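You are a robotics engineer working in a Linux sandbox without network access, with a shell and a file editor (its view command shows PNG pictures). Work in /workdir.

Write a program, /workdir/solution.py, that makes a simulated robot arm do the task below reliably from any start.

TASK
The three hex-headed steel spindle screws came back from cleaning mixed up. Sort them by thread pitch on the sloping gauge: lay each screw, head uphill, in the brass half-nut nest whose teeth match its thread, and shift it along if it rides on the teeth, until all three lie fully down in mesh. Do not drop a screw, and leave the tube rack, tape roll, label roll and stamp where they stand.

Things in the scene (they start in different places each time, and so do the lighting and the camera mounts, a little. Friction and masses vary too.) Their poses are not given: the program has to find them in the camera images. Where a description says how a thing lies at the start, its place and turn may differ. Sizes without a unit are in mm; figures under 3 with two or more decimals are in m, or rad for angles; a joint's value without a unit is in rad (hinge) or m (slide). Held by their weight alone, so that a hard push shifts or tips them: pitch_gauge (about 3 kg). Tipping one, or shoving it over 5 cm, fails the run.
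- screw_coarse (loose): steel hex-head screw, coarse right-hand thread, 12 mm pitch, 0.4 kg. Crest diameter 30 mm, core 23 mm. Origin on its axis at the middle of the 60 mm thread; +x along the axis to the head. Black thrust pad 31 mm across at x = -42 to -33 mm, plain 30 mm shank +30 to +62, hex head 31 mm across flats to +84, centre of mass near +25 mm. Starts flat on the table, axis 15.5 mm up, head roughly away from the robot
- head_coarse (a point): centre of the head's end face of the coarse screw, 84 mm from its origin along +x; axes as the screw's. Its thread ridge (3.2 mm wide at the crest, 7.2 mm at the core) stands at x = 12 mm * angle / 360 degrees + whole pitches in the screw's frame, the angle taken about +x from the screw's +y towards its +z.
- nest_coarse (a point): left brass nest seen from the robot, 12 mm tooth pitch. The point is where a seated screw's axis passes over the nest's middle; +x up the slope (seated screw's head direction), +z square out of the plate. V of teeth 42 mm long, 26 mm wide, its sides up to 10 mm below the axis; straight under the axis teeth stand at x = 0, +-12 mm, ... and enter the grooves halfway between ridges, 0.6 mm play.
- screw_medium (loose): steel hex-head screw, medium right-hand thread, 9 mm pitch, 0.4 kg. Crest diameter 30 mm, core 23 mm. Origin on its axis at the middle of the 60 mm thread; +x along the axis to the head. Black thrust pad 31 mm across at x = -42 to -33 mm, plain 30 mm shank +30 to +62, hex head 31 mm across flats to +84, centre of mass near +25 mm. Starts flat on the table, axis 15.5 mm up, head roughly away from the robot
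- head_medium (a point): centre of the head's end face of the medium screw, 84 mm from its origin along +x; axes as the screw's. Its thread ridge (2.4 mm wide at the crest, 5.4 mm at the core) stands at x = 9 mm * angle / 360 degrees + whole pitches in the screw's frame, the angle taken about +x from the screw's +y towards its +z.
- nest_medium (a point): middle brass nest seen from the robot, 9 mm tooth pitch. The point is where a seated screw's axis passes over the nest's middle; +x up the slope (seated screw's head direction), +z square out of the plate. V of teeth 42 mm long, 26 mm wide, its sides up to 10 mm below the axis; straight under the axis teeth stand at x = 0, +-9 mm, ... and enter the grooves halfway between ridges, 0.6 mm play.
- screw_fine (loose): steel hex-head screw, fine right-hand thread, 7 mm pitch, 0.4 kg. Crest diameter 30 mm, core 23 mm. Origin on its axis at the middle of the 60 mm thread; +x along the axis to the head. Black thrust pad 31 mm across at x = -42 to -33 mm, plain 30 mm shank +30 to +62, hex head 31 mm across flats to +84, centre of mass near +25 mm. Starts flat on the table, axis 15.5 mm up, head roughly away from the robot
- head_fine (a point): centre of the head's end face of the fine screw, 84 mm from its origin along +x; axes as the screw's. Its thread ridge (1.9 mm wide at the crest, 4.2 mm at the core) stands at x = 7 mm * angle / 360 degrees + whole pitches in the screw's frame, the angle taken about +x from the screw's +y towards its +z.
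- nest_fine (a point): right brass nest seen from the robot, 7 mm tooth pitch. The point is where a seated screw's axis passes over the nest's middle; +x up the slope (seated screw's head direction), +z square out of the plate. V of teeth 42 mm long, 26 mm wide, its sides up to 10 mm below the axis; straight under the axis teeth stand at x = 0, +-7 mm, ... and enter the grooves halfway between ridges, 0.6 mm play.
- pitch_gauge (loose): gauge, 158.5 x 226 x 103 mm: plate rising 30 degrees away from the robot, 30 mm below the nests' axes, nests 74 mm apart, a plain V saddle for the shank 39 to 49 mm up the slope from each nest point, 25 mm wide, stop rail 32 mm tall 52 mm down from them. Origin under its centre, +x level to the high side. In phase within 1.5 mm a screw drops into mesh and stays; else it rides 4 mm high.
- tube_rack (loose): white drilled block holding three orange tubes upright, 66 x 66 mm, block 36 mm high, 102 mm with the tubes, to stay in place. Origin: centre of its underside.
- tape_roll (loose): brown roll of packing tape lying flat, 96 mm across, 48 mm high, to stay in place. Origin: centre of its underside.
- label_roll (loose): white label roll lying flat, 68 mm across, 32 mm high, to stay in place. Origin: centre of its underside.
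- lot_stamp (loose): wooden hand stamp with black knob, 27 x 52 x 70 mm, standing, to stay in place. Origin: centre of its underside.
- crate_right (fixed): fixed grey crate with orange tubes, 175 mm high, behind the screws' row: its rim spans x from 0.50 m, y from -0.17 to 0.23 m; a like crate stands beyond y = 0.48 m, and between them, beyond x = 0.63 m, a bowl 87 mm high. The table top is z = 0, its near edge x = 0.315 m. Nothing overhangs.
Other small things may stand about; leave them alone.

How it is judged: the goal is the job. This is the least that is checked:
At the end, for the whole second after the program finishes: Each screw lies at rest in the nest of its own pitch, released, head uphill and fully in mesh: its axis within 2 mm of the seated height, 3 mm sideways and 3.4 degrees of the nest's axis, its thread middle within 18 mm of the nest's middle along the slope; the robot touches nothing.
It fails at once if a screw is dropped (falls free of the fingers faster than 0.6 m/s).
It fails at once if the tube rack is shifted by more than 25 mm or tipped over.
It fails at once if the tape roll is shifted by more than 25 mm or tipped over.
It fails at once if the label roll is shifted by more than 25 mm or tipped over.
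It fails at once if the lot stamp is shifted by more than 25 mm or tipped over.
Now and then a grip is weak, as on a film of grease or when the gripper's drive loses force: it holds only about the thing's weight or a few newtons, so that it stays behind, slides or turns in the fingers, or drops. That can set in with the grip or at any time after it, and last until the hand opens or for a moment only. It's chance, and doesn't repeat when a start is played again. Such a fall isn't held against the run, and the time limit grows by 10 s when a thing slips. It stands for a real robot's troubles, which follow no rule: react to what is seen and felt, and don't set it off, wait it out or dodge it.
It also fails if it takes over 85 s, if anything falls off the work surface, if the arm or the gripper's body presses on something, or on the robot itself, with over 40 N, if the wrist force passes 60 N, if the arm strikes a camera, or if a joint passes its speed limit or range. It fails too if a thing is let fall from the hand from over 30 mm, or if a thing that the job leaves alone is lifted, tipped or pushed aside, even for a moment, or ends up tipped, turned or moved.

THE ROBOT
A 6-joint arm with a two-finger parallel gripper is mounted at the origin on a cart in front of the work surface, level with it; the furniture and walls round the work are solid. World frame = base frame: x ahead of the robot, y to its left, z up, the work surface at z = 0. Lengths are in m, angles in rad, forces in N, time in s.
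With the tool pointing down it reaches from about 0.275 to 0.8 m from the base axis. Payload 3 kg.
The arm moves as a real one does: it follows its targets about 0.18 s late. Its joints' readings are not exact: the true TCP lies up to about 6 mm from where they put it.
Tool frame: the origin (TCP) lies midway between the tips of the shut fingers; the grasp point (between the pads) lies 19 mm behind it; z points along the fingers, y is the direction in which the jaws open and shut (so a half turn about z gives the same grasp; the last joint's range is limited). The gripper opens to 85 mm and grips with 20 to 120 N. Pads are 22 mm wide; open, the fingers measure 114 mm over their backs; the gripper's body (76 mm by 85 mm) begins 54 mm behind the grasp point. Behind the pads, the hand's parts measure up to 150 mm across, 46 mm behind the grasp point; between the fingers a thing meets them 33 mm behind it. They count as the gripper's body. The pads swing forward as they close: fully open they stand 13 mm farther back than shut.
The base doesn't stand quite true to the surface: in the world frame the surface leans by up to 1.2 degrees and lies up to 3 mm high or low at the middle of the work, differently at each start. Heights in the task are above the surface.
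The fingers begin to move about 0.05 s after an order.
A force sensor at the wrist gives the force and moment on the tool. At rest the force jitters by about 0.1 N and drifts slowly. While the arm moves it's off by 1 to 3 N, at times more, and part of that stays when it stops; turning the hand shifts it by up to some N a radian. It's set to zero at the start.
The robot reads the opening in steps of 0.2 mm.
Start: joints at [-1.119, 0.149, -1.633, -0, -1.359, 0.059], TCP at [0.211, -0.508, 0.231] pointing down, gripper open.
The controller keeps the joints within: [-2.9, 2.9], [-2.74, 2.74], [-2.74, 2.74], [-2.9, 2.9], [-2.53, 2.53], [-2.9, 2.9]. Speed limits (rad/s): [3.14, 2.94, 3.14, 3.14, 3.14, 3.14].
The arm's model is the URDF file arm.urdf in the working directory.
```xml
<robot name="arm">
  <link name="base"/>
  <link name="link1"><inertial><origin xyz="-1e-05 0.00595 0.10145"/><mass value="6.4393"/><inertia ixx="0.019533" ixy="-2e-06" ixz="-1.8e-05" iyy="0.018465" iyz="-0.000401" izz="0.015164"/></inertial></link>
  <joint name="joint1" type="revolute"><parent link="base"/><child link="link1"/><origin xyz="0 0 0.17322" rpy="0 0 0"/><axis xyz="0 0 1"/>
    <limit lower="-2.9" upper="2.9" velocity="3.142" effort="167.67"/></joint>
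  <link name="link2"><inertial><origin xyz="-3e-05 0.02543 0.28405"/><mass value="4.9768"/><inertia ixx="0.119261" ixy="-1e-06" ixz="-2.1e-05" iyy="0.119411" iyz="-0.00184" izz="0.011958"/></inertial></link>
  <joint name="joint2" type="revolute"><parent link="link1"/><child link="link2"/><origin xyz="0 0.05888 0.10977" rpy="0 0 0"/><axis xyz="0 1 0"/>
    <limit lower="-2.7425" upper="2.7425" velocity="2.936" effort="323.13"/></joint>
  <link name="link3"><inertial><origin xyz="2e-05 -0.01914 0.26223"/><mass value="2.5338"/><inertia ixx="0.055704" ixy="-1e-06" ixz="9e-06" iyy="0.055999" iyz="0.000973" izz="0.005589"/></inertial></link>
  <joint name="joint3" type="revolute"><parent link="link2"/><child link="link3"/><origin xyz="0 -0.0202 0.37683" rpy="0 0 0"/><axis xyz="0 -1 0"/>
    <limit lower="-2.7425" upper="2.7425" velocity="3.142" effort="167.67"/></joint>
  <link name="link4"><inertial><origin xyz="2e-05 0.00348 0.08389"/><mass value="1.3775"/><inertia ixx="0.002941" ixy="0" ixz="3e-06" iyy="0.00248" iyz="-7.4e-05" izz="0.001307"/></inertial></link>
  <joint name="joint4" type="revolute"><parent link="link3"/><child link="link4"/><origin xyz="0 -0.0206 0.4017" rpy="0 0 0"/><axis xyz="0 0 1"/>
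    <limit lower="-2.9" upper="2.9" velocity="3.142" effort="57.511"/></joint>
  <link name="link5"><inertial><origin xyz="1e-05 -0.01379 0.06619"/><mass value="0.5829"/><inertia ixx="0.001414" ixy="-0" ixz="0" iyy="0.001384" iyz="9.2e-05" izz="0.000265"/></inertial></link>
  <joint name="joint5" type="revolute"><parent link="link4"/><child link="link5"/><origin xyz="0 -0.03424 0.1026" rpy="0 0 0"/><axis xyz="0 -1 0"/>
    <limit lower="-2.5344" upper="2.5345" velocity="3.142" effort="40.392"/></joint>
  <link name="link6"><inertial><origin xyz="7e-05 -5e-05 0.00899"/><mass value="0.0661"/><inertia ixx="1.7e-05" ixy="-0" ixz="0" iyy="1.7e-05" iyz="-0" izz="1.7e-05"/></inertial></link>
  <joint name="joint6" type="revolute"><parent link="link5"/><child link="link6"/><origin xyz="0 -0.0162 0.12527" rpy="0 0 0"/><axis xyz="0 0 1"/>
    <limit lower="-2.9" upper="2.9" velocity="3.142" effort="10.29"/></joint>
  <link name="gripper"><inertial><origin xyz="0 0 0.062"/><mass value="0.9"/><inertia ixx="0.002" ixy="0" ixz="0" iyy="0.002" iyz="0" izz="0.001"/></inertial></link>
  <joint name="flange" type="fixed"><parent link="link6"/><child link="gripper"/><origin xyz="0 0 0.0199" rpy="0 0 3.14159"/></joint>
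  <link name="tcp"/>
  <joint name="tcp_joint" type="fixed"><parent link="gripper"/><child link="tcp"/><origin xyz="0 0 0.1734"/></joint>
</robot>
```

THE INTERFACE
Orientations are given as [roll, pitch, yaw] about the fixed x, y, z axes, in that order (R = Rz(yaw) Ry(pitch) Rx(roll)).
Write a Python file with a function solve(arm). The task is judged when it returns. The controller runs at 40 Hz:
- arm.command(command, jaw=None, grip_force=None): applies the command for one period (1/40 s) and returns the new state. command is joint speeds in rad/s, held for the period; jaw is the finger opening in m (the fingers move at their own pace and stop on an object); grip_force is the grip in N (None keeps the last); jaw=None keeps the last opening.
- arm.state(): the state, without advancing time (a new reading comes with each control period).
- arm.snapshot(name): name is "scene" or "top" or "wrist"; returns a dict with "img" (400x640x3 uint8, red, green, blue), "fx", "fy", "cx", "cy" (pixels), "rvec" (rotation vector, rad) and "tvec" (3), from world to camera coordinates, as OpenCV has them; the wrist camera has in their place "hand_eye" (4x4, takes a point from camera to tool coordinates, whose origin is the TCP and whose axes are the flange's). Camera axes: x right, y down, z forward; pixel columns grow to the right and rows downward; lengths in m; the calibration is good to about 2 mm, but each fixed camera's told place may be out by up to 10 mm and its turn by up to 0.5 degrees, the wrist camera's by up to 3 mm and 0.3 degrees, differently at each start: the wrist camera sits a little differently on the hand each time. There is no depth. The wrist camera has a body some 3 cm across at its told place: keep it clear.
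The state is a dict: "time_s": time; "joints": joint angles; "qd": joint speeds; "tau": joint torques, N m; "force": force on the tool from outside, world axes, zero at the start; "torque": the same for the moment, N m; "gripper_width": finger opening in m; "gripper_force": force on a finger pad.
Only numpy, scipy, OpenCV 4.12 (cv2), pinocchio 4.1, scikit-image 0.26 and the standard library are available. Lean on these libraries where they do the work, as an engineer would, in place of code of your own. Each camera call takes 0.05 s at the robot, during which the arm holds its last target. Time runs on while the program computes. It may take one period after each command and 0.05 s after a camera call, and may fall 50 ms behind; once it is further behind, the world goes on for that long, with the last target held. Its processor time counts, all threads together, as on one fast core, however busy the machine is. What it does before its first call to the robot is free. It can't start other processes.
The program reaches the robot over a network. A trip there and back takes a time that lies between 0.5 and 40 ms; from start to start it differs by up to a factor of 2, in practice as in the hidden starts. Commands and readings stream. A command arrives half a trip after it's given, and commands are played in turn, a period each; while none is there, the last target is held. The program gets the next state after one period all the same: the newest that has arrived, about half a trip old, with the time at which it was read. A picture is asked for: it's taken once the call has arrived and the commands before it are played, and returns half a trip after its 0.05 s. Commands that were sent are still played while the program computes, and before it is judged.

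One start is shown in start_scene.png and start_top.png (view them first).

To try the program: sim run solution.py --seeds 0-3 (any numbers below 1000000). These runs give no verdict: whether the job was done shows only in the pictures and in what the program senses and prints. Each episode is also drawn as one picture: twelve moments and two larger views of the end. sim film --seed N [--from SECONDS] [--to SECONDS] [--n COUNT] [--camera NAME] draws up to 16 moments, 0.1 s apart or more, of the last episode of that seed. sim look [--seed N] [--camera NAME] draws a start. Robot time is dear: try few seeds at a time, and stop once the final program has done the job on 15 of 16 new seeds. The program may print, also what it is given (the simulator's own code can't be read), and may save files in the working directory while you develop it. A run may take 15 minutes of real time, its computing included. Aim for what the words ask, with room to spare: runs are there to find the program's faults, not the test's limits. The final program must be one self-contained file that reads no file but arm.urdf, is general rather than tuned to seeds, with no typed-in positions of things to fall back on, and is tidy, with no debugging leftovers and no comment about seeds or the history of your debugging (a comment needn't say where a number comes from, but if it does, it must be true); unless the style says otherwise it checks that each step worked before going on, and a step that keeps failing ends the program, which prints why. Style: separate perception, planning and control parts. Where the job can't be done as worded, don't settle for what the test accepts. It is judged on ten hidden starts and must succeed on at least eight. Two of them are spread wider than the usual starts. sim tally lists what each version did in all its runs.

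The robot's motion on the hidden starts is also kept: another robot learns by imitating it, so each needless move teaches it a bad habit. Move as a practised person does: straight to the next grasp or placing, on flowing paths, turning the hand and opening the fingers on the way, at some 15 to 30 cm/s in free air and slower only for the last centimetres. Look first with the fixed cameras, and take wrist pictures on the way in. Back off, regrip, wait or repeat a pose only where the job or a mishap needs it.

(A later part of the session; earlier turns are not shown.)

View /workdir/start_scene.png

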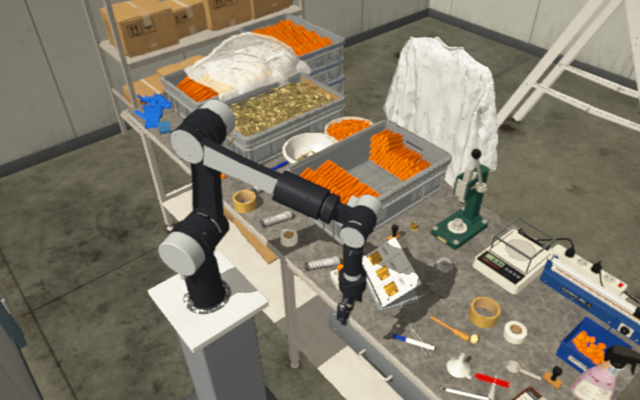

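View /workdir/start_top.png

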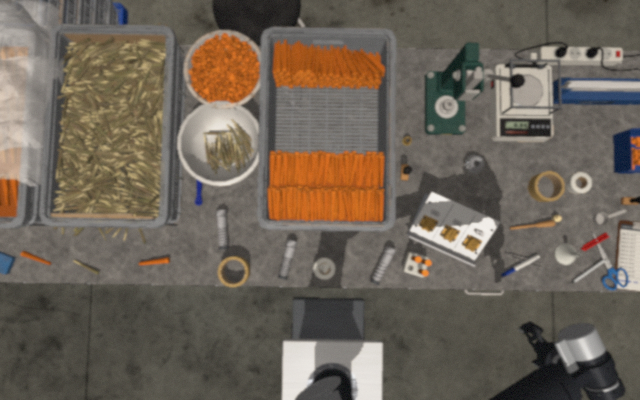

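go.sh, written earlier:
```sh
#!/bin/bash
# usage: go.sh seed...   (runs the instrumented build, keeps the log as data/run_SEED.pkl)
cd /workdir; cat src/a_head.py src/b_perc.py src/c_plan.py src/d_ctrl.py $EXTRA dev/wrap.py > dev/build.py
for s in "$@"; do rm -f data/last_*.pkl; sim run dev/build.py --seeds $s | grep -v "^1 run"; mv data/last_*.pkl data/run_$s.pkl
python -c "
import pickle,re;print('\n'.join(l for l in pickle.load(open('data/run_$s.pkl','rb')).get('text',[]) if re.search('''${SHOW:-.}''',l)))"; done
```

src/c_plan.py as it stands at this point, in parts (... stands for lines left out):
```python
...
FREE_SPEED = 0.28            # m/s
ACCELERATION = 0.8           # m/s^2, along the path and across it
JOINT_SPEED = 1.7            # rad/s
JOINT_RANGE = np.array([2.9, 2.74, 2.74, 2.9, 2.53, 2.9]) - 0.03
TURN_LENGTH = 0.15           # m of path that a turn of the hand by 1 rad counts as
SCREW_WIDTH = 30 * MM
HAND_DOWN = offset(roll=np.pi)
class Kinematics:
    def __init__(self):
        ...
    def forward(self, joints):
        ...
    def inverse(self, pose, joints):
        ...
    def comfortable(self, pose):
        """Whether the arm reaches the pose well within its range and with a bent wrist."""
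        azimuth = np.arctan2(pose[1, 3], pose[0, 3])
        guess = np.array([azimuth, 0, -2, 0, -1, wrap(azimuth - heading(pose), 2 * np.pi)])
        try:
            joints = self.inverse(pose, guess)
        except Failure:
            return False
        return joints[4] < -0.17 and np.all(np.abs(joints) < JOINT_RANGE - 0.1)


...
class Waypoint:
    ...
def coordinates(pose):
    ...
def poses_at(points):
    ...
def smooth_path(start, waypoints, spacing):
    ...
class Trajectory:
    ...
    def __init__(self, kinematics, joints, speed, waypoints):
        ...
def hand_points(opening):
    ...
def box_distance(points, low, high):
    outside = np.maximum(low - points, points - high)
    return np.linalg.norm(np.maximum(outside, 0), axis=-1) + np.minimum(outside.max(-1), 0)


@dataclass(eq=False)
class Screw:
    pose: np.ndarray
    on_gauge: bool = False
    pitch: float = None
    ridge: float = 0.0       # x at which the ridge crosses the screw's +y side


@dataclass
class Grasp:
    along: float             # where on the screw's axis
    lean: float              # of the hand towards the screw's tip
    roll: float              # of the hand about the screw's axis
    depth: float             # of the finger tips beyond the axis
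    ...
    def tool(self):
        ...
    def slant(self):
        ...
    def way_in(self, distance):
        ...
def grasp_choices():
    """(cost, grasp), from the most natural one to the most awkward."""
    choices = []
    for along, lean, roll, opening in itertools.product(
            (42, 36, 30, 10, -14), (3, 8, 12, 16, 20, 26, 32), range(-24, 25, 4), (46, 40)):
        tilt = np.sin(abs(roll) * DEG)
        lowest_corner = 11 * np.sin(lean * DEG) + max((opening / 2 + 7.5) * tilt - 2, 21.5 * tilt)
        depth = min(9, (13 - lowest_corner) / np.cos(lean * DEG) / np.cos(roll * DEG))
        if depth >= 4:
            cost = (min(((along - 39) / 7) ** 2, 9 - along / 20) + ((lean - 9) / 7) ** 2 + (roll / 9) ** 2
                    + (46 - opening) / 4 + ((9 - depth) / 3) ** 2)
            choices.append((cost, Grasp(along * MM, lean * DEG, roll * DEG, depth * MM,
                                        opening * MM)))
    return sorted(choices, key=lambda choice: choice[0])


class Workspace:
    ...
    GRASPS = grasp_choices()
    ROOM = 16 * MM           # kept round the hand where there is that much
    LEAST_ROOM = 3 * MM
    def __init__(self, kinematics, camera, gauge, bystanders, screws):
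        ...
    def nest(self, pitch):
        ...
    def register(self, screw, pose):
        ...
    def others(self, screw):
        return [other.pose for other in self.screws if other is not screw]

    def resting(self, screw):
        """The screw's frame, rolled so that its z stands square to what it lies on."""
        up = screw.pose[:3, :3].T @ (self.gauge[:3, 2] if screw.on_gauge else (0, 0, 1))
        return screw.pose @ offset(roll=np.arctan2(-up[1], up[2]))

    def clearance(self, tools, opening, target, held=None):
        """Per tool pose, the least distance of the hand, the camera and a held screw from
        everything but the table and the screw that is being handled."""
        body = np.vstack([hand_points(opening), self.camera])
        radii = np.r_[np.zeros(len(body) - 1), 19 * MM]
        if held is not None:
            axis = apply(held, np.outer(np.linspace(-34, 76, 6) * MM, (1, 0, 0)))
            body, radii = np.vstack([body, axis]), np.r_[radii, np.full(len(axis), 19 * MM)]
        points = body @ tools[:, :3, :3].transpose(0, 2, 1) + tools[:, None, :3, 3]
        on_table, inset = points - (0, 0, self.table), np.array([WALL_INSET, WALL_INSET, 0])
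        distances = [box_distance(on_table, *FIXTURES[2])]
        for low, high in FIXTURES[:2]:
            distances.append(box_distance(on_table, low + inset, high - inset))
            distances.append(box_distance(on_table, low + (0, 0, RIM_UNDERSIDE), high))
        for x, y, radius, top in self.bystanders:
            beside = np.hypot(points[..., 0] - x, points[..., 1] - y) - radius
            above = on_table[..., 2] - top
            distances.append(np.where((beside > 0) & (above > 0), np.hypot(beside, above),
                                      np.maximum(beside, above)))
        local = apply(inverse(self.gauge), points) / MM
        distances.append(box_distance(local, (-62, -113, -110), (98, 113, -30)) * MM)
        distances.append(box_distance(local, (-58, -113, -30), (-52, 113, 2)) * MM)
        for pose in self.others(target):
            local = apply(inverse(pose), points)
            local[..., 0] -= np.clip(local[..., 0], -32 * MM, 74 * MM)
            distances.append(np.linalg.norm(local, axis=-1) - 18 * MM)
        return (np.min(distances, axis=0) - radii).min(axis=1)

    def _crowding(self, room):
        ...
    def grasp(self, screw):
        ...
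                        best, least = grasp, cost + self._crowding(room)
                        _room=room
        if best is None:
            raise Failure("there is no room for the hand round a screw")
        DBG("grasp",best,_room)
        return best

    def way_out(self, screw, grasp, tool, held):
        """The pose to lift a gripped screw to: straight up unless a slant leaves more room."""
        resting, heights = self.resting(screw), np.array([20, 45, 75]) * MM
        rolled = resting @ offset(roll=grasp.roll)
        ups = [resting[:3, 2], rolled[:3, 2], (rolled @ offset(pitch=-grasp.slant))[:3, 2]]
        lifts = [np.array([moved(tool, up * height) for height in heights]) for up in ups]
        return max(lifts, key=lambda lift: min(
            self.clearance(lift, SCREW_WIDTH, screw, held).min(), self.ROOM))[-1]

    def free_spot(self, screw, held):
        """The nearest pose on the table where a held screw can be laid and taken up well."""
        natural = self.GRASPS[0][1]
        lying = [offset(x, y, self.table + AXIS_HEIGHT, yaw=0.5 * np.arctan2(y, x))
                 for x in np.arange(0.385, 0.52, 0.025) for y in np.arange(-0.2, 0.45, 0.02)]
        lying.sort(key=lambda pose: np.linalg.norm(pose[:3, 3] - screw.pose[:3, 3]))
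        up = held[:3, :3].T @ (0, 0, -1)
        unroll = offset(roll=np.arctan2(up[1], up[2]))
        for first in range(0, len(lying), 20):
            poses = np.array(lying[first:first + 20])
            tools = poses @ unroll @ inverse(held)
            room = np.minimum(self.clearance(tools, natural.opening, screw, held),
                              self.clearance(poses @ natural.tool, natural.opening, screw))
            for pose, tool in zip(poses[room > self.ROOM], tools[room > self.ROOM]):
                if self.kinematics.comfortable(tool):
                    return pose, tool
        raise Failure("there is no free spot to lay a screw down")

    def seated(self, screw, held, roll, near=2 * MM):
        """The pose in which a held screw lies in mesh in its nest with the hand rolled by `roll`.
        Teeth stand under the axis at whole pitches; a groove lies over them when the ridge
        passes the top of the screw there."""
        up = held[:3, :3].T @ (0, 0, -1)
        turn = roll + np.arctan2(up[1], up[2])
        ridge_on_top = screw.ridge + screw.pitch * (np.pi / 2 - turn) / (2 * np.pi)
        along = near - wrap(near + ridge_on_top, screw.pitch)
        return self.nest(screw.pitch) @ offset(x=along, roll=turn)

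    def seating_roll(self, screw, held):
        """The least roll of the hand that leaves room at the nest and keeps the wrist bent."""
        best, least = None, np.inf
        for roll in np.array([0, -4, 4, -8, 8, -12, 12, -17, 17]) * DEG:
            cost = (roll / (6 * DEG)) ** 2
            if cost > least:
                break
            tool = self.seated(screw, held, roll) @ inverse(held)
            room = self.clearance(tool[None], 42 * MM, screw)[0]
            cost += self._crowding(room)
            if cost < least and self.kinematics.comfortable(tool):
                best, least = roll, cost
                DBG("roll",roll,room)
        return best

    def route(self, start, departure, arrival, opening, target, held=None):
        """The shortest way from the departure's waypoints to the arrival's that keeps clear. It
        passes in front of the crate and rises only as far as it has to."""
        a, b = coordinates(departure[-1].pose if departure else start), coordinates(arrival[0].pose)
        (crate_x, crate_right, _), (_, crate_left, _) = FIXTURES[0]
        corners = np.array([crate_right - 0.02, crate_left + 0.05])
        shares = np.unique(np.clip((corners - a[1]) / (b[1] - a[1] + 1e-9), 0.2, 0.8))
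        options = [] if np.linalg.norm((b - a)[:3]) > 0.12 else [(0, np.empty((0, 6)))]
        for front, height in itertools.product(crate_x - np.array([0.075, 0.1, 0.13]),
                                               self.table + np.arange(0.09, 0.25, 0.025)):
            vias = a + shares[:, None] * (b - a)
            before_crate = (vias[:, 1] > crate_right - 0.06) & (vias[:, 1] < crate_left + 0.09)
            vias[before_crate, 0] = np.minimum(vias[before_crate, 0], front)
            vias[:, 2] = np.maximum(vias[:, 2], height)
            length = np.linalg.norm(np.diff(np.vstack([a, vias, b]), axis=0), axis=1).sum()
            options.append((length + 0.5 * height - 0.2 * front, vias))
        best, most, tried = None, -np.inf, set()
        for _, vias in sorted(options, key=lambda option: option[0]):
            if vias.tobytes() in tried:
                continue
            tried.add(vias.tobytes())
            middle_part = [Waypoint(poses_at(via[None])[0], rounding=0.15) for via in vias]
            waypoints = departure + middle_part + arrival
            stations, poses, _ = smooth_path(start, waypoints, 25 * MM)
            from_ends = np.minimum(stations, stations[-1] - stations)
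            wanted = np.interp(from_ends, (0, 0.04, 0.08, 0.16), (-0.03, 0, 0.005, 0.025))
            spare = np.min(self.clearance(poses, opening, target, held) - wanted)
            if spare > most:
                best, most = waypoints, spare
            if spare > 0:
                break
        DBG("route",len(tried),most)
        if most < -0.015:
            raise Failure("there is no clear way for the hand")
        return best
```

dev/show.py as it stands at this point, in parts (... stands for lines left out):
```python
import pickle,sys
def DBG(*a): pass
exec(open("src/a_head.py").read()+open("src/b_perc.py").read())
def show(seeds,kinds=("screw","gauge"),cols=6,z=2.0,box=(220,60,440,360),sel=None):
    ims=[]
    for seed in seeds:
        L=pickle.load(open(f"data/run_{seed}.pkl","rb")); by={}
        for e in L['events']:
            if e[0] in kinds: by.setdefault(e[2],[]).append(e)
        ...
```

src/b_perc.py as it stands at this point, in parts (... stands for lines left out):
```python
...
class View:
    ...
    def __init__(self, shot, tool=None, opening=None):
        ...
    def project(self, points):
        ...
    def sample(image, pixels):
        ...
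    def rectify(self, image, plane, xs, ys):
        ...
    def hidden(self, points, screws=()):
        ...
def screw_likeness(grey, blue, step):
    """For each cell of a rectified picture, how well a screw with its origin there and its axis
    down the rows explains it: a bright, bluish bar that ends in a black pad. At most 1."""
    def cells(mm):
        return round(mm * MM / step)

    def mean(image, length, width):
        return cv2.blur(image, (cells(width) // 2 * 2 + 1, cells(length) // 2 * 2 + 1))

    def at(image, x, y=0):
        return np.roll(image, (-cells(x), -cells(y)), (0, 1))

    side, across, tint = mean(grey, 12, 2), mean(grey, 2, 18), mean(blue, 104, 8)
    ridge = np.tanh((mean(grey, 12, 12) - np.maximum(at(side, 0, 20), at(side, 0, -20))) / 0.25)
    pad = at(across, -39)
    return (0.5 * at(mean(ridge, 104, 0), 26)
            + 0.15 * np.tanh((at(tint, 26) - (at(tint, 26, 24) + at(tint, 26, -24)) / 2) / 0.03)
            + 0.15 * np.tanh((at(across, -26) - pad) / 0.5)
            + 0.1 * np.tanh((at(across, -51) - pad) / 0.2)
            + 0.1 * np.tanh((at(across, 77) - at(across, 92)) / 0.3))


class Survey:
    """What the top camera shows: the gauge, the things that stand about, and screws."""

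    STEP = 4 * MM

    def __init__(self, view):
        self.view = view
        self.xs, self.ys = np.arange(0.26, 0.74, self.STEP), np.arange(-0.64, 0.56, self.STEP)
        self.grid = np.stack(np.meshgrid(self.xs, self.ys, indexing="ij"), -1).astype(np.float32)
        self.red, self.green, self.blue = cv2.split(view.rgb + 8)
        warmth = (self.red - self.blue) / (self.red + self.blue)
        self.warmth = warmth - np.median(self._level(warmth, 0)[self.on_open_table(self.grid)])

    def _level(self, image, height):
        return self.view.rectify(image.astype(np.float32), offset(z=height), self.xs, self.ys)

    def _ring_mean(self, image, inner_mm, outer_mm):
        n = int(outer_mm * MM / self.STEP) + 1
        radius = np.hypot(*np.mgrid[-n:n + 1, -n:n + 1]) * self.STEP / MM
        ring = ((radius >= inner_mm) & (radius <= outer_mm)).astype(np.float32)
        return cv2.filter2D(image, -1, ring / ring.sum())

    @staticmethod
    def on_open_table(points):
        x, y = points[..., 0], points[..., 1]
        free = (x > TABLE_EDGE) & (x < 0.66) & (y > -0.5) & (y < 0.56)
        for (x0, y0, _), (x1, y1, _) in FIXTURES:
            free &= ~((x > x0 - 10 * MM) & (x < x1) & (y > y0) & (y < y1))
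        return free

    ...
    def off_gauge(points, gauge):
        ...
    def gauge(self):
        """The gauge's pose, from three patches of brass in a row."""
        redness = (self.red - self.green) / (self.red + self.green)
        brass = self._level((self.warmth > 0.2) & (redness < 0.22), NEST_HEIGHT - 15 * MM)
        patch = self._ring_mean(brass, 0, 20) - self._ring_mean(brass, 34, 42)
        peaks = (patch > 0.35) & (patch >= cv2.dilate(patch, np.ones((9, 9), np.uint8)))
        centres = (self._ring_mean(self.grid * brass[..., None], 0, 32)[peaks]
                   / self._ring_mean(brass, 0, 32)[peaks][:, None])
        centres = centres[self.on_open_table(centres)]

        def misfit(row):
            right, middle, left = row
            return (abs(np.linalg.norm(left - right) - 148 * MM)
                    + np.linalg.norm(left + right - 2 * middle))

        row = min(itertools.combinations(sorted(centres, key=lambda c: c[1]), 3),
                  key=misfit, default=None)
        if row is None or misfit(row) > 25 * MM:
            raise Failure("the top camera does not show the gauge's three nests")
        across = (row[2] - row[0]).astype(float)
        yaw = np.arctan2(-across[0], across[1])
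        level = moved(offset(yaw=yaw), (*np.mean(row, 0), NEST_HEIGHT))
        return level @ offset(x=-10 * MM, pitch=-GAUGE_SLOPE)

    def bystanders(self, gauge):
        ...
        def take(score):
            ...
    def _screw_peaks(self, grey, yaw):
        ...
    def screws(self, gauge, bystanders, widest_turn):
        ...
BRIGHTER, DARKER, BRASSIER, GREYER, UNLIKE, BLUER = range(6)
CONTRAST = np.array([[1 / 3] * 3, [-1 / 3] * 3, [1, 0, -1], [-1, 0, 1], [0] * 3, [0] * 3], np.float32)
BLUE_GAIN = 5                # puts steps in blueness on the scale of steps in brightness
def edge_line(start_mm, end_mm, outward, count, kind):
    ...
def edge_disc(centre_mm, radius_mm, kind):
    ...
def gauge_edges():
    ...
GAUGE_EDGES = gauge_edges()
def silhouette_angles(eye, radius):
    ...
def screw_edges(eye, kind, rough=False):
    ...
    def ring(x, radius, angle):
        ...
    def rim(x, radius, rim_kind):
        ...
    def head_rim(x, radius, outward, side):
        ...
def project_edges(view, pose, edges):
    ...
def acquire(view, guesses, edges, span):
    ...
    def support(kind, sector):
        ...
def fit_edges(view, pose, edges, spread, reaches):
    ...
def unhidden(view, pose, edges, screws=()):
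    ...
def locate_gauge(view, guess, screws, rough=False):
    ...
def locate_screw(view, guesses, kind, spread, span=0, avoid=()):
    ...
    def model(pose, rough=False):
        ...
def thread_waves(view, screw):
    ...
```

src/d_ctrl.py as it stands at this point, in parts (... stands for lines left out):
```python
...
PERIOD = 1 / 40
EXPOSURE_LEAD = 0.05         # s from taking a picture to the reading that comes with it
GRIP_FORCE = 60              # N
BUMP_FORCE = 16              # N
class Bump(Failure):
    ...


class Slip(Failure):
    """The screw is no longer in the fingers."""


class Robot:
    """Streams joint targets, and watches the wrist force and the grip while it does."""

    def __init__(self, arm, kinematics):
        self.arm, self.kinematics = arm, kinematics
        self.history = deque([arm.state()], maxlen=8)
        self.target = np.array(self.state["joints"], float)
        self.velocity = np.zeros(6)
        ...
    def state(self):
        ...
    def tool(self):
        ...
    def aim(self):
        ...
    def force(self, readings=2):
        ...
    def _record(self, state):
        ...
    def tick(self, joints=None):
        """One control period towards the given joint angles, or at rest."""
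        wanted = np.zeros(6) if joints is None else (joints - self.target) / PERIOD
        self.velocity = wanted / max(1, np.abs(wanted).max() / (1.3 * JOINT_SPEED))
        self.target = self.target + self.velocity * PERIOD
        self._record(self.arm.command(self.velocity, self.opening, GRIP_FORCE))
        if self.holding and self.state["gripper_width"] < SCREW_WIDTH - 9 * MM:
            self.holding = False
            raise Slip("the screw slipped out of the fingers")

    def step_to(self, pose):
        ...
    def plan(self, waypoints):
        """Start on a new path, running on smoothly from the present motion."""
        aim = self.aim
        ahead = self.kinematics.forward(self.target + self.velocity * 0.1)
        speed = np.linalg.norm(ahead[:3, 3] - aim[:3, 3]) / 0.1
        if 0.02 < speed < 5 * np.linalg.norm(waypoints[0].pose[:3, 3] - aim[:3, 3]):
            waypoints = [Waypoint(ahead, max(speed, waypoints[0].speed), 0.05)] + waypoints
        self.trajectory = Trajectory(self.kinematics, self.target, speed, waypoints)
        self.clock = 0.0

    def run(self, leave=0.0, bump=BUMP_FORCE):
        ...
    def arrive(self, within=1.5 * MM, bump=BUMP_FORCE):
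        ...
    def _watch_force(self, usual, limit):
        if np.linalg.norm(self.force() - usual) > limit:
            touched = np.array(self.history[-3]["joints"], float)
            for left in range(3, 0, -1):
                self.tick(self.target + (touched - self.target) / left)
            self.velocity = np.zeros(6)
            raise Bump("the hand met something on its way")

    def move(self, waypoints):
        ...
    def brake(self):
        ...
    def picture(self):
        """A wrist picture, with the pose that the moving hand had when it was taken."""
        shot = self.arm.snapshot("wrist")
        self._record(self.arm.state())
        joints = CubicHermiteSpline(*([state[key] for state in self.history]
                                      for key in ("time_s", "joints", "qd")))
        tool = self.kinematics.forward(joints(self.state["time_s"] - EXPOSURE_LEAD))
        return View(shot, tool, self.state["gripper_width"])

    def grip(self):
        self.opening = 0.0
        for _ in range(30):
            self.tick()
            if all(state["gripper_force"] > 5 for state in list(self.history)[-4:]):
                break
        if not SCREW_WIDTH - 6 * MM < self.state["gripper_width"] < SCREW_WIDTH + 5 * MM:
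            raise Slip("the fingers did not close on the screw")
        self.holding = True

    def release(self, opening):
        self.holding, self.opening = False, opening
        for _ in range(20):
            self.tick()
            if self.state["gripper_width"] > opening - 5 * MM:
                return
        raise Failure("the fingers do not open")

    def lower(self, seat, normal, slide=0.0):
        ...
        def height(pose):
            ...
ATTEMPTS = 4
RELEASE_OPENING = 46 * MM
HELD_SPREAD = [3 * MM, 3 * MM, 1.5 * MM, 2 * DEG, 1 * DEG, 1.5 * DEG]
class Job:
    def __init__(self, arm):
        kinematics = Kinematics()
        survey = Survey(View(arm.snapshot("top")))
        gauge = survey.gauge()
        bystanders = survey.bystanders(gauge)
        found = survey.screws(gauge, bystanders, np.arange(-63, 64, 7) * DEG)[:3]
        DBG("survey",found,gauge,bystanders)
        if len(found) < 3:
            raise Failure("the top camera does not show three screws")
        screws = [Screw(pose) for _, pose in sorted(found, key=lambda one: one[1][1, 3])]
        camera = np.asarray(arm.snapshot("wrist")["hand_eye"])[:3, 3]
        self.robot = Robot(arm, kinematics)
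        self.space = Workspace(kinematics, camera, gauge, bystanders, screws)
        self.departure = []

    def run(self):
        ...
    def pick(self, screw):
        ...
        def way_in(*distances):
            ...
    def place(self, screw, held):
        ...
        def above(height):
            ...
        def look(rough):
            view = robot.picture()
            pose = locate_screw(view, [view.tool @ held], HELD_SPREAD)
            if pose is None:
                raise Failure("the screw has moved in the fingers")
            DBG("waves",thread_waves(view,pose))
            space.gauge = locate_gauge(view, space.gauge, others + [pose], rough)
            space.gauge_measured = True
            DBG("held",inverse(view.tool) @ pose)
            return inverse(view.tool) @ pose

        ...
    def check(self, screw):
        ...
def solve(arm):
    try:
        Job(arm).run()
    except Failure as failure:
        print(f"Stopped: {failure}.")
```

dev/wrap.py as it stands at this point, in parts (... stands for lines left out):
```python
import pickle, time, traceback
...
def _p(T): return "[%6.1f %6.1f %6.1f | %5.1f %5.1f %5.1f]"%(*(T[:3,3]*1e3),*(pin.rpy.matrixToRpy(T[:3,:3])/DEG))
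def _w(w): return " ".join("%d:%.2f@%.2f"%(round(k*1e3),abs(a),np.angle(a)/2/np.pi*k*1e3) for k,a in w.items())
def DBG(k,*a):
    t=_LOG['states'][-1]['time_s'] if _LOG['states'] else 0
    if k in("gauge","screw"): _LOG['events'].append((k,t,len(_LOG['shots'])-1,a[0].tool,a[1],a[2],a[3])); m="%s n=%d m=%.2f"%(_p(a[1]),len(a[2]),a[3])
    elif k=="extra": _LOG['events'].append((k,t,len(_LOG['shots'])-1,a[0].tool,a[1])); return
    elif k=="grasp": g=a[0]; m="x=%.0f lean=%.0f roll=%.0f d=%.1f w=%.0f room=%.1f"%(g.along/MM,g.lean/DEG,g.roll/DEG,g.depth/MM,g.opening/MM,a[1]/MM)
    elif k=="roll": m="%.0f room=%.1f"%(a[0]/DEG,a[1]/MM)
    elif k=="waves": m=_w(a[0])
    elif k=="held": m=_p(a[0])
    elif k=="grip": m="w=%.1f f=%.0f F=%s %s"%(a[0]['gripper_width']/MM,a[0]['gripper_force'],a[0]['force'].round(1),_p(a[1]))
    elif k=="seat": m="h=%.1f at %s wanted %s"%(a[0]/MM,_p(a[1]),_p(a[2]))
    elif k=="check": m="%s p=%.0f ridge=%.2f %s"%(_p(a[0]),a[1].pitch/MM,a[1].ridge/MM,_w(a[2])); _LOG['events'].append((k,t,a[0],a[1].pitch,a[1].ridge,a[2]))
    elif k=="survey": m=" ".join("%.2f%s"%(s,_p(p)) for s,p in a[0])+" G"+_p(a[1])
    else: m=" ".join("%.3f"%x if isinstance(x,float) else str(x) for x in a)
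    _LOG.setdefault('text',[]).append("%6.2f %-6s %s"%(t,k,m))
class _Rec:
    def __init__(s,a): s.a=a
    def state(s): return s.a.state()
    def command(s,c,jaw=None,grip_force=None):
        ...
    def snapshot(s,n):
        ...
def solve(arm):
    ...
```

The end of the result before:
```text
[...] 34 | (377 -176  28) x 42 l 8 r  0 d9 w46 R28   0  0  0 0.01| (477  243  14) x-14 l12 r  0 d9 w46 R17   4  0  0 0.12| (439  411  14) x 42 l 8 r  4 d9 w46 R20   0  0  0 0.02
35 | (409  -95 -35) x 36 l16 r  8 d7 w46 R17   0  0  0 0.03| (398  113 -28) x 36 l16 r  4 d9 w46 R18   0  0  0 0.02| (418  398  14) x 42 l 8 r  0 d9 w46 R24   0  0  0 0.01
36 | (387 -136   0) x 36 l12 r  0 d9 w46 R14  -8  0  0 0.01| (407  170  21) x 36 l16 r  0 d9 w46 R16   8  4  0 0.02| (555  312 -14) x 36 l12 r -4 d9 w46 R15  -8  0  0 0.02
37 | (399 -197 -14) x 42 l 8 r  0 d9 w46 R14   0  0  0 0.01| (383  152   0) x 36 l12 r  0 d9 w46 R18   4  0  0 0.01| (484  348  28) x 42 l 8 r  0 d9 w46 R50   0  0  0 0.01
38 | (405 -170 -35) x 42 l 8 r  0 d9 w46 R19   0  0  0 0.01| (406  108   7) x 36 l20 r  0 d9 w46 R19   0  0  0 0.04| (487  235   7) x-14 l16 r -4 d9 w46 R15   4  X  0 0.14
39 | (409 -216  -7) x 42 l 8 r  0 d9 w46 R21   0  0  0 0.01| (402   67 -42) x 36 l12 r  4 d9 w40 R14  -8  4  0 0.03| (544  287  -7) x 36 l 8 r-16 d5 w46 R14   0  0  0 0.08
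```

```bash
cd /workdir; python - <<'E'
p=open("src/c_plan.py").read()
p=p.replace("9 - along / 20)","14 - along / 20)").replace("joints[4] < -0.17","joints[4] < -0.15").replace("-12, 12, -17, 17])","-12, 12, -17, 17, 23])")
open("src/c_plan.py","w").write(p)
s=open("src/b_perc.py").read()
s=s.replace("(y > y0) & (y < y1))","(y > y0 - 60 * MM) & (y < y1))")
s=s.replace('''    def on_open_table(points):
''','''    def on_open_table(points):
        """Whether points lie in the working strip, clear of the fixed things and their rims."""
''')
s=s.replace("(y > y0 - 60 * MM) & (y < y1))","(y > y0 - (60 * MM if y0 < 0 else 0)) & (y < y1))")
s=s.replace("        centres = centres[self.on_open_table(centres)]\n","        centres = centres[centres[:, 1] < FIXTURES[0, 0, 1]]\n")
open("src/b_perc.py","w").write(s)
E
cat > src/d_ctrl.py <<'E'
# ======================================================================================
# Control
# ======================================================================================

PERIOD = 1 / 40
ARM_LAG = 0.18               # s by which the arm follows its targets
EXPOSURE_LEAD = 0.05         # s from taking a picture to the reading that comes with it
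GRIP_FORCE = 60              # N
BUMP_FORCE = 14              # N of change in the wrist force that stops a move
TOUCH_FORCE = 3.5            # N by which a support must relieve the wrist


class Slip(Failure):
    """The screw is not in the fingers."""


class Robot:
    """Streams joint targets, and watches the wrist force and the grip while it does."""

    def __init__(self, arm, kinematics):
        self.arm, self.kinematics = arm, kinematics
        self.history = deque([arm.state()], maxlen=12)
        self.target = np.array(self.state["joints"], float)
        self.targets = deque([(self.state["time_s"], self.target)], maxlen=12)
        self.velocity = np.zeros(6)
        self.opening, self.holding = None, False
        self.trajectory, self.clock = None, 0.0

    @property
    def state(self):
        return self.history[-1]

    @property
    def tool(self):
        """Where the tool is."""
        return self.kinematics.forward(np.array(self.state["joints"], float))

    @property
    def aim(self):
        """Where the tool has been told to be."""
        return self.kinematics.forward(self.target)

    def force(self, readings=2):
        return np.mean([state["force"] for state in list(self.history)[-readings:]], axis=0)

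    def sag(self):
        """How far load and friction keep the tool from where it should be by now."""
        times, targets = zip(*self.targets)
        due = [np.interp(self.state["time_s"] - ARM_LAG, times, joint) for joint in zip(*targets)]
        return self.tool[:3, 3] - self.kinematics.forward(np.array(due))[:3, 3]

    def _record(self, state):
        if state["time_s"] > self.state["time_s"]:
            self.history.append(state)
            self.targets.append((state["time_s"], self.target))

    def tick(self, joints=None):
        """One control period towards the given joint angles, or at rest."""
        wanted = np.zeros(6) if joints is None else (joints - self.target) / PERIOD
        self.velocity = wanted / max(1, np.abs(wanted).max() / (1.3 * JOINT_SPEED))
        self.target = self.target + self.velocity * PERIOD
        self._record(self.arm.command(self.velocity, self.opening, GRIP_FORCE))
        if self.holding and self.state["gripper_width"] < SCREW_WIDTH - 9 * MM:
            self.holding = False
            raise Slip("the screw slipped out of the fingers")

    def step_to(self, pose):
        self.tick(self.kinematics.inverse(pose, self.target))

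    def plan(self, waypoints):
        """Start on a new path, running on smoothly from the present motion."""
        aim = self.aim
        ahead = self.kinematics.forward(self.target + self.velocity * 0.1)
        speed = np.linalg.norm(ahead[:3, 3] - aim[:3, 3]) / 0.1
        if 0.02 < speed < 5 * np.linalg.norm(waypoints[0].pose[:3, 3] - aim[:3, 3]):
            waypoints = [Waypoint(ahead, max(speed, waypoints[0].speed), 0.05)] + waypoints
        self.trajectory = Trajectory(self.kinematics, self.target, speed, waypoints)
        self.clock = 0.0

    def run(self, leave=0.0, bump=BUMP_FORCE):
        """Follow the path until only `leave` metres of it are left, or else to a halt."""
        path, usual = self.trajectory, self.force(3)
        while self.clock < path.duration and path.length - path.progress(self.clock) >= leave:
            self.clock = min(self.clock + PERIOD, path.duration)
            self.tick(path.joints(path.progress(self.clock)))
            self._watch_force(usual, bump)

    def arrive(self, bump=BUMP_FORCE):
        """Follow the path to its end and let the arm catch up."""
        usual = self.force(3)
        self.run(bump=bump)
        for _ in range(12):
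            self.tick()
            self._watch_force(usual, bump)
            if np.linalg.norm(self.tool[:3, 3] - self.aim[:3, 3]) < 2 * MM:
                break

    def _watch_force(self, usual, limit):
        if np.linalg.norm(self.force(1) - usual) > limit:
            before = np.array(self.history[-min(5, len(self.history))]["joints"], float)
            for _ in range(8):
                self.tick(before)
            raise Failure("the hand met something on its way")

    def brake(self):
        while np.abs(self.velocity).max() > 0.05:
            self.tick(self.target + self.velocity * 0.7 * PERIOD)

    def top_picture(self):
        return View(self.arm.snapshot("top"))

    def picture(self):
        """A wrist picture, with the pose that the moving hand had when it was taken."""
        shot = self.arm.snapshot("wrist")
        self._record(self.arm.state())
        joints = CubicHermiteSpline(*([state[key] for state in self.history]
                                      for key in ("time_s", "joints", "qd")))
        tool = self.kinematics.forward(joints(self.state["time_s"] - EXPOSURE_LEAD))
        return View(shot, tool, self.state["gripper_width"])

    def grip(self):
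        self.opening = 0.0
        for _ in range(30):
            self.tick()
            widths = [state["gripper_width"] for state in list(self.history)[-4:]]
            if np.ptp(widths) < 0.7 * MM and widths[-1] < SCREW_WIDTH + 7 * MM:
                break
        if not SCREW_WIDTH - 7 * MM < widths[-1] < SCREW_WIDTH + 7 * MM:
            raise Slip("the fingers did not close on the screw")
        self.holding = True

    def release(self, opening):
        self.holding, self.opening = False, opening
        for _ in range(40):
            self.tick()
            if self.state["gripper_width"] > opening - 7 * MM:
                return
        raise Failure("the fingers do not open")

    def lower(self, goal, up):
        """Lower the tool against the direction `up` to the pose `goal`, and a little beyond if
        need be, until its load is supported. Returns how far above the goal it came to rest."""
        def height(pose):
            return up @ (pose[:3, 3] - goal[:3, 3])

        level, unloaded, sag = height(self.aim), self.force(4) @ up, np.zeros(3)
        start = coordinates(moved(self.aim, -up * level))
        speed = np.interp(level, *LOWERING_SPEED)
        for ticks in itertools.count(1):
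            if self.force(1) @ up - unloaded > TOUCH_FORCE:
                break
            if level < -9 * MM:
                raise Failure("the screw found no support")
            level -= np.interp(level, *LOWERING_SPEED) * PERIOD
            sag += 0.2 * (self.sag() - sag)
            line = start + min(ticks / 6, 1) * (coordinates(goal) - start)
            line = moved(poses_at(line[None])[0], up * (up @ sag) - sag)
            self.step_to(moved(line, up * level))
        rest = height(self.tool)
        resting = moved(self.aim, up * (rest - 0.5 * MM - level))
        for _ in range(3):
            self.step_to(resting)
        DBG("lower",rest/MM,sag/MM,self.force(1) @ up - unloaded)
        return rest

LOWERING_SPEED=((1 * MM, 5 * MM, 14 * MM), (0.008, 0.018, 0.04))


# ======================================================================================
# The job
# ======================================================================================

ATTEMPTS = 5                 # per screw
RELEASE_OPENING = 44 * MM
SHANK_START = 25 * MM        # nearer the tip the pads hold only the thread, and too loosely
RIDING_HEIGHT = 2 * MM       # halfway between in mesh and on top of the teeth

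# How far a guess at a screw's pose may be out, along and about the screw's axes.
FROM_THE_TOP = [5 * MM, 5 * MM, 10 * MM, 0.01 * DEG, 0.5 * DEG, 3 * DEG]
SEEN_BEFORE = [3 * MM, 3 * MM, 2 * MM, 0.01 * DEG, 0.3 * DEG, 1 * DEG]
IN_THE_HAND = [2 * MM, 3 * MM, 0.7 * MM, 1 * DEG, 0.5 * DEG, 1 * DEG]
IN_THE_NEST = [4 * MM, 2 * MM, 4 * MM, 2 * DEG, 2 * DEG, 2 * DEG]
DISTURBED = [6 * MM, 4 * MM, 6 * MM, 10 * DEG, 8 * DEG, 4 * DEG]


class Job:
    def __init__(self, arm):
        kinematics = Kinematics()
        camera = np.asarray(arm.snapshot("wrist")["hand_eye"])[:3, 3]
        self.robot = Robot(arm, kinematics)
        survey = Survey(self.robot.top_picture())
        gauge = survey.gauge()
        bystanders = survey.bystanders(gauge)
        found = survey.screws(gauge, bystanders, 63 * DEG)[:3]
        DBG("survey",found,gauge,bystanders)
        if len(found) < 3:
            raise Failure("the top camera does not show three screws")
        screws = [Screw(pose) for pose in sorted(found, key=lambda pose: pose[1, 3])]
        self.space = Workspace(kinematics, camera, gauge, bystanders, screws)
        self.departure = []      # where the hand has to pass to get clear of where it is
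        self.false_leads = []    # poses at which the wrist camera found no screw

    def run(self):
        for screw in self.space.screws:
            self.sort(screw)
        self.robot.plan(self.departure)
        self.robot.arrive()

    def sort(self, screw):
        """Get one screw into mesh in its nest, starting afresh after a mishap."""
        for _ in range(ATTEMPTS):
            try:
                if screw.lost:
                    self.find(screw)
                if not self.in_mesh(screw):
                    self.transfer(screw)
                if self.in_mesh(screw):
                    return
                reason = "it was not in mesh when the hand let go"
            except Failure as failure:
                reason = failure
                screw.lost |= isinstance(failure, Slip)
                self.get_clear(screw)
            print(f"{self.robot.state['time_s']:.1f} s: trying again, as {reason}.")
        raise Failure(f"{ATTEMPTS} tries with one screw failed, the last as {reason}")

    def in_mesh(self, screw):
        if not screw.on_gauge or screw.pitch is None:
            return False
        lie = inverse(self.space.nest(screw.pitch)) @ screw.pose
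        return (np.all(np.abs(lie[:3, 3]) < (15 * MM, 2.5 * MM, RIDING_HEIGHT))
                and lie[0, 0] > np.cos(3 * DEG))

    def transfer(self, screw):
        grasp = self.pick(screw)
        roll = self.space.seating_roll(screw)
        if grasp.along < SHANK_START or roll is None:
            self.lay_aside(screw, grasp)
            grasp = self.pick(screw)
            roll = self.space.seating_roll(screw)
        if roll is None:
            raise Failure("there is no room for the hand at the nest")
        self.carry(screw, grasp, roll)
        self.seat(screw, roll)
        self.inspect(screw)

    # ---- Picking

    def pick(self, screw):
        """Go to the screw, measuring it twice on the way in, and grip it."""
        robot, space = self.robot, self.space

        def way_in(*stages):
            return [Waypoint(space.resting(screw) @ grasp.way_in(back), speed, rounding)
                    for back, speed, rounding in stages]

        grasp = space.grasp(screw)
        robot.opening = grasp.opening
        arrival = way_in((0.14, FREE_SPEED, 0.06), (0, 0.17, 0))
        robot.plan(space.route(robot.aim, self.departure, arrival, grasp.opening, screw))
        robot.run(leave=0.105)
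        self.departure = []
        far = self.measure(screw, robot.picture(), first=True)

        grasp = space.grasp(screw)
        robot.opening = grasp.opening
        robot.plan(way_in((0.075, 0.15, 0.02), (0, 0.13, 0)))
        robot.run(leave=0.058)
        near = self.measure(screw, robot.picture(), first=False)
        self.read_thread(screw, {pitch: far[pitch] + 2 * near[pitch] for pitch in NEST_Y})

        robot.plan(way_in((0.03, 0.12, 0.015), (0.008, 0.07, 0.004), (0, 0.035, 0)))
        robot.arrive(bump=7)
        held = inverse(robot.tool) @ screw.pose
        robot.grip()
        screw.held = held
        DBG("grip",robot.state,held)
        return grasp

    def measure(self, screw, view, first):
        """Update a lying screw's pose from a wrist picture; returns the waves of its thread."""
        space = self.space
        if screw.on_gauge:
            pose = locate_screw(view, [screw.pose], UNLIKE, IN_THE_NEST, 16 * first)
        elif first:
            guesses = [screw.pose @ offset(z=z * MM, yaw=yaw * DEG)
                       for yaw in range(-9, 10, 3) for z in (-6, 6)]
            pose = locate_screw(view, guesses, BLUER, FROM_THE_TOP, 40, space.others(screw))
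        else:
            pose = locate_screw(view, [screw.pose], BLUER, SEEN_BEFORE)
        if pose is None:
            self.false_leads += [screw.pose] * (first and screw.pitch is None)
            screw.lost = True
            raise Failure("the wrist camera did not find the screw")
        if screw.pitch is None:
            space.register(screw, pose)
        screw.pose = pose
        DBG("waves",thread_waves(view, pose))
        return thread_waves(view, pose)

    def read_thread(self, screw, waves):
        if screw.pitch is None:
            taken = {other.pitch for other in self.space.screws}
            pitch = max(waves, key=lambda pitch: abs(waves[pitch]))
            if pitch in taken or any(abs(waves[other]) > 0.6 * abs(waves[pitch])
                                     for other in waves if other != pitch):
                raise Failure("the thread could not be read")
            screw.pitch = pitch
        screw.ridge = screw.pitch * np.angle(waves[screw.pitch]) / (2 * np.pi)

    # ---- Placing

    def check_hold(self, screw, view):
        """Update where the screw sits in the fingers."""
        guess = view.tool @ screw.held
        pose = locate_screw(view, [guess], UNLIKE, IN_THE_HAND)
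        if pose is None:
            raise Failure("the screw has moved in the fingers")
        screw.held = inverse(view.tool) @ pose
        DBG("held",screw.held)
        return pose

    def above_nest(self, screw, roll, height, shift=0.0):
        tool = self.space.seated(screw, roll) @ inverse(screw.held)
        return moved(tool, self.space.gauge[:3, :3] @ (shift, 0, height))

    def carry(self, screw, grasp, roll):
        """Take the screw to just above its nest, sighting it against the gauge twice."""
        robot, space = self.robot, self.space

        def sight():
            view = robot.picture()
            screws = space.others(screw) + [self.check_hold(screw, view)]
            space.gauge = locate_gauge(view, space.gauge, screws, rough=not space.gauge_measured)
            space.gauge_measured = True

        def descent(*stages):
            return [Waypoint(self.above_nest(screw, roll, height), speed, rounding)
                    for height, speed, rounding in stages]

        if np.linalg.norm((robot.aim - self.above_nest(screw, roll, 0))[:3, 3]) > 20 * MM:
            lift = [Waypoint(space.way_out(screw, grasp, robot.aim), 0.22, 0.05)]
            arrival = descent((0.08, FREE_SPEED, 0.05), (0.008, 0.12, 0))
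            robot.plan(space.route(robot.aim, lift, arrival, SCREW_WIDTH, screw))
            robot.run(leave=0.038)
            sight()
            robot.plan(descent((0.024, 0.1, 0.012), (0.005, 0.05, 0)))
            robot.run(leave=0.009)
        else:
            robot.plan([Waypoint(moved(robot.aim, space.gauge[:3, 2] * 12 * MM), 0.06, 0.005)]
                       + descent((0.016, 0.06, 0)))
            robot.arrive()
        sight()

    def seat(self, screw, roll):
        """Lower the screw in phase with the teeth; shift it along while it rides on them."""
        robot, up = self.robot, self.space.gauge[:3, 2]
        steps = int(screw.pitch / 2 / (2.3 * MM) + 0.75)
        shifts = sorted(np.arange(-steps, steps + 1) * 2.3 * MM, key=abs)
        for shift in shifts:
            height = robot.lower(self.above_nest(screw, roll, 0, shift), up)
            DBG("seat",height,inverse(self.space.nest(screw.pitch)) @ robot.tool @ screw.held,inverse(self.space.nest(screw.pitch)) @self.space.seated(screw, roll))
            if height < RIDING_HEIGHT or shift == shifts[-1]:
                break
            robot.plan([Waypoint(self.above_nest(screw, roll, height + 5 * MM, shift), 0.05)])
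            robot.arrive(bump=2 * BUMP_FORCE)
        screw.pose, screw.on_gauge = robot.tool @ screw.held, True
        self.let_go(screw)

    def let_go(self, screw):
        robot = self.robot
        robot.release(RELEASE_OPENING)
        screw.held = None
        back = (robot.aim @ offset(pitch=12 * DEG))[:3, 2]
        self.departure = [Waypoint(moved(robot.aim, -0.13 * back), 0.2, 0.04)]

    def inspect(self, screw):
        """Measure how the screw lies, from a picture taken on the way out."""
        robot, space = self.robot, self.space
        robot.plan(self.departure)
        robot.run(leave=0.028)
        view = robot.picture()
        space.gauge = locate_gauge(view, space.gauge, space.others(screw) + [screw.pose])
        pose = locate_screw(view, [screw.pose], UNLIKE, IN_THE_NEST)
        if pose is None:
            raise Slip("the screw did not stay where it was laid")
        screw.pose = pose
        DBG("check",inverse(space.nest(screw.pitch)) @ pose,screw,thread_waves(view,pose))

    def lay_aside(self, screw, grasp):
        """Lay a held screw on a free spot of the table, to take a better grip on it."""
        robot, space = self.robot, self.space
        pose, tool = space.free_spot(screw)
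        lift = [Waypoint(space.way_out(screw, grasp, robot.aim), 0.2, 0.04)] if grasp else []
        arrival = [Waypoint(moved(tool, (0, 0, 0.06)), FREE_SPEED, 0.04),
                   Waypoint(moved(tool, (0, 0, 0.008)), 0.1)]
        robot.plan(space.route(robot.aim, lift, arrival, SCREW_WIDTH, screw))
        robot.run(leave=0.008)
        robot.lower(tool, np.array([0, 0, 1.0]))
        screw.pose, screw.on_gauge = pose, False
        self.let_go(screw)

    # ---- After a mishap

    def get_clear(self, screw):
        """Come to a halt with an empty hand, and note the way out of where it is."""
        raise Failure("no recovery yet")

    def find(self, screw):
        pass


def solve(arm):
    try:
        Job(arm).run()
    except Failure as failure:
        print(f"Stopped: {failure}.")
E
python - <<'E'
p=open("src/c_plan.py").read()
p=p.replace('''    on_gauge: bool = False
    pitch: float = None
    ridge: float = 0.0       # x at which the ridge crosses the screw's +y side
''','''    on_gauge: bool = False
    lost: bool = False       # it has to be looked for
    held: np.ndarray = None  # its pose in the tool frame while it is gripped
    pitch: float = None
    ridge: float = 0.0       # x at which the ridge crosses the screw's +y side

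    def level(self, hand_roll=0.0):
        """The roll about its axis that the held screw has when the hand has the given one."""
        up = self.held[:3, :3].T @ (0, 0, -1)
        return hand_roll + np.arctan2(up[1], up[2])
''')
p=p.replace("def clearance(self, tools, opening, target, held=None):","def clearance(self, tools, opening, target, held=None):")
p=p.replace("def way_out(self, screw, grasp, tool, held):","def way_out(self, screw, grasp, tool):").replace("self.clearance(lift, SCREW_WIDTH, screw, held)","self.clearance(lift, SCREW_WIDTH, screw, screw.held)")
p=p.replace("def free_spot(self, screw, held):","def free_spot(self, screw):").replace('''        up = held[:3, :3].T @ (0, 0, -1)
        unroll = offset(roll=np.arctan2(up[1], up[2]))
''','').replace("poses @ unroll @ inverse(held)","poses @ offset(roll=screw.level()) @ inverse(screw.held)").replace("natural.opening, screw, held)","natural.opening, screw, screw.held)")
p=p.replace("def seated(self, screw, held, roll, near=2 * MM):","def seated(self, screw, roll):").replace('''        up = held[:3, :3].T @ (0, 0, -1)
        turn = roll + np.arctan2(up[1], up[2])
''','''        turn = screw.level(roll)
''').replace("along = near - wrap(near + ridge_on_top, screw.pitch)","along = -wrap(ridge_on_top, screw.pitch)")
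p=p.replace("def seating_roll(self, screw, held):","def seating_roll(self, screw):").replace("self.seated(screw, held, roll) @ inverse(held)","self.seated(screw, roll) @ inverse(screw.held)")
p=p.replace("def route(self, start, departure, arrival, opening, target, held=None):","def route(self, start, departure, arrival, opening, target):").replace("self.clearance(poses, opening, target, held)","self.clearance(poses, opening, target, target.held)")
open("src/c_plan.py","w").write(p)
w=open("dev/wrap.py").read().replace('''m=" ".join("%.2f%s"%(s,_p(p)) for s,p in a[0])''','''m=" ".join(_p(p) for p in a[0])''').replace('    elif k=="grasp"','    elif k=="cand": return\n    elif k=="grasp"')
open("dev/wrap.py","w").write(w)
E
sed -i 's/        raise Failure("no recovery yet")/        raise/' src/d_ctrl.py
time dev/go.sh 3;  python dev/show.py "show([3],z=1.7,box=(230,70,450,350),cols=5)"
```

View /workdir/data/r.png

```text
seed 3: ran (16.07 s, 0.19 s of it while the program computed)
  peaks (forces smoothed over 0.04 s; joint_speed as a share of its limit): {'wrist_N': 19.82, 'joint_speed': 0.54}
  printed:
    Stopped: the screw did not stay where it was laid.
seed 3 drawn, picture: /workdir/pics/film_13_3.png
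  0.00 survey [ 393.1  451.0   15.5 |   0.0  -0.0  42.0] [ 404.9 -156.7   15.5 |   0.0   0.0 -42.0] [ 407.0  193.7   15.5 |   0.0  -0.0  28.0] G[ 491.2 -369.4   70.0 |   0.0 -30.0 -23.3]
  0.00 grasp  x=30 lean=20 roll=-4 d=8.3 w=46 room=12.0
  0.00 route  1 0.028
  2.19 screw  [ 401.4 -148.3    3.1 |   0.0   0.0 -38.9] n=68 m=1.00
  2.19 waves  12:0.60@-0.11 9:0.01@0.42 7:0.06@0.99
  2.19 grasp  x=30 lean=20 roll=-8 d=6.7 w=46 room=14.4
  2.65 screw  [ 401.5 -149.1    3.7 |   0.0   0.0 -38.9] n=77 m=1.00
  2.65 waves  12:0.60@0.01 9:0.07@0.44 7:0.07@0.81
  3.89 grip   w=27.5 f=59 F=[-0.8  0.1 -1.6] [ -28.0    0.0  -15.3 | -172.0 -20.0   0.0]
  3.89 roll   0 room=23.6
  3.89 route  9 0.006
  6.24 screw  [ 484.5 -279.2  106.8 |   6.9 -29.8 -22.0] n=58 m=0.57
  6.24 held   [ -29.6    0.6  -16.0 | -171.7 -19.9  -0.8]
  6.24 gauge  [ 487.4 -356.6   69.8 |   1.6 -30.2 -23.8] n=76 m=0.57
  6.62 screw  [ 500.1 -283.0   88.8 |   9.0 -30.1 -23.6] n=56 m=0.84
  6.62 held   [ -31.1    0.1  -16.4 | -172.0 -20.0  -0.4]
  6.62 gauge  [ 488.5 -357.4   69.4 |   1.8 -30.4 -24.0] n=91 m=0.60
  7.49 lower  2.244 [-0.66423339  0.33832262  0.42498163] 9.456
  7.49 seat   h=2.2 at [  -1.5    0.8    1.6 |   8.1  -0.1   0.0] wanted [  -2.7    0.0   -0.0 |   8.0   0.0   0.0]
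  8.62 lower  4.420 [ 1.80679334 -1.07176359  3.88671776] 11.858
  8.62 seat   h=4.4 at [  -3.5    0.0    3.6 |   8.0  -0.5  -0.0] wanted [  -2.7    0.0   -0.0 |   8.0   0.0   0.0]
  9.62 lower  5.516 [-1.98898386  0.58093974  0.19582227] 1.037
  9.62 seat   h=5.5 at [   0.7    1.1    3.8 |   8.0   0.0   0.1] wanted [  -2.7    0.0   -0.0 |   8.0   0.0   0.0]
 10.77 lower  5.602 [3.16463071 1.30521416 5.47225202] 19.120
 10.77 seat   h=5.6 at [  -7.2    0.2    4.2 |   8.0  -0.4   0.3] wanted [  -2.7    0.0   -0.0 |   8.0   0.0   0.0]
 11.82 lower  5.633 [-1.36871479  0.53741305  0.88302207] 13.589
 11.82 seat   h=5.6 at [   3.9    0.4    4.2 |   8.0  -0.1   0.2] wanted [  -2.7    0.0   -0.0 |   8.0   0.0   0.0]
 12.92 lower  5.727 [3.06461351 1.37908873 4.88025632] 16.488
 12.92 seat   h=5.7 at [  -8.1    0.1    4.4 |   8.0  -0.4   0.3] wanted [  -2.7    0.0   -0.0 |   8.0   0.0   0.0]
 13.92 lower  6.979 [-1.87626446  0.70479783  0.31372803] 11.844
 13.92 seat   h=7.0 at [   5.6   -0.4    5.1 |   7.9  -0.1   0.2] wanted [  -2.7    0.0   -0.0 |   8.0   0.0   0.0]
 14.72 gauge  [ 487.1 -357.7   70.0 |   1.6 -30.4 -23.5] n=284 m=0.89
 14.72 screw  [ 517.9 -289.7   84.6 |   8.4 -31.7 -21.8] n=89 m=0.43

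real	2m26.082s
user	0m0.571s
sys	0m0.188s
```

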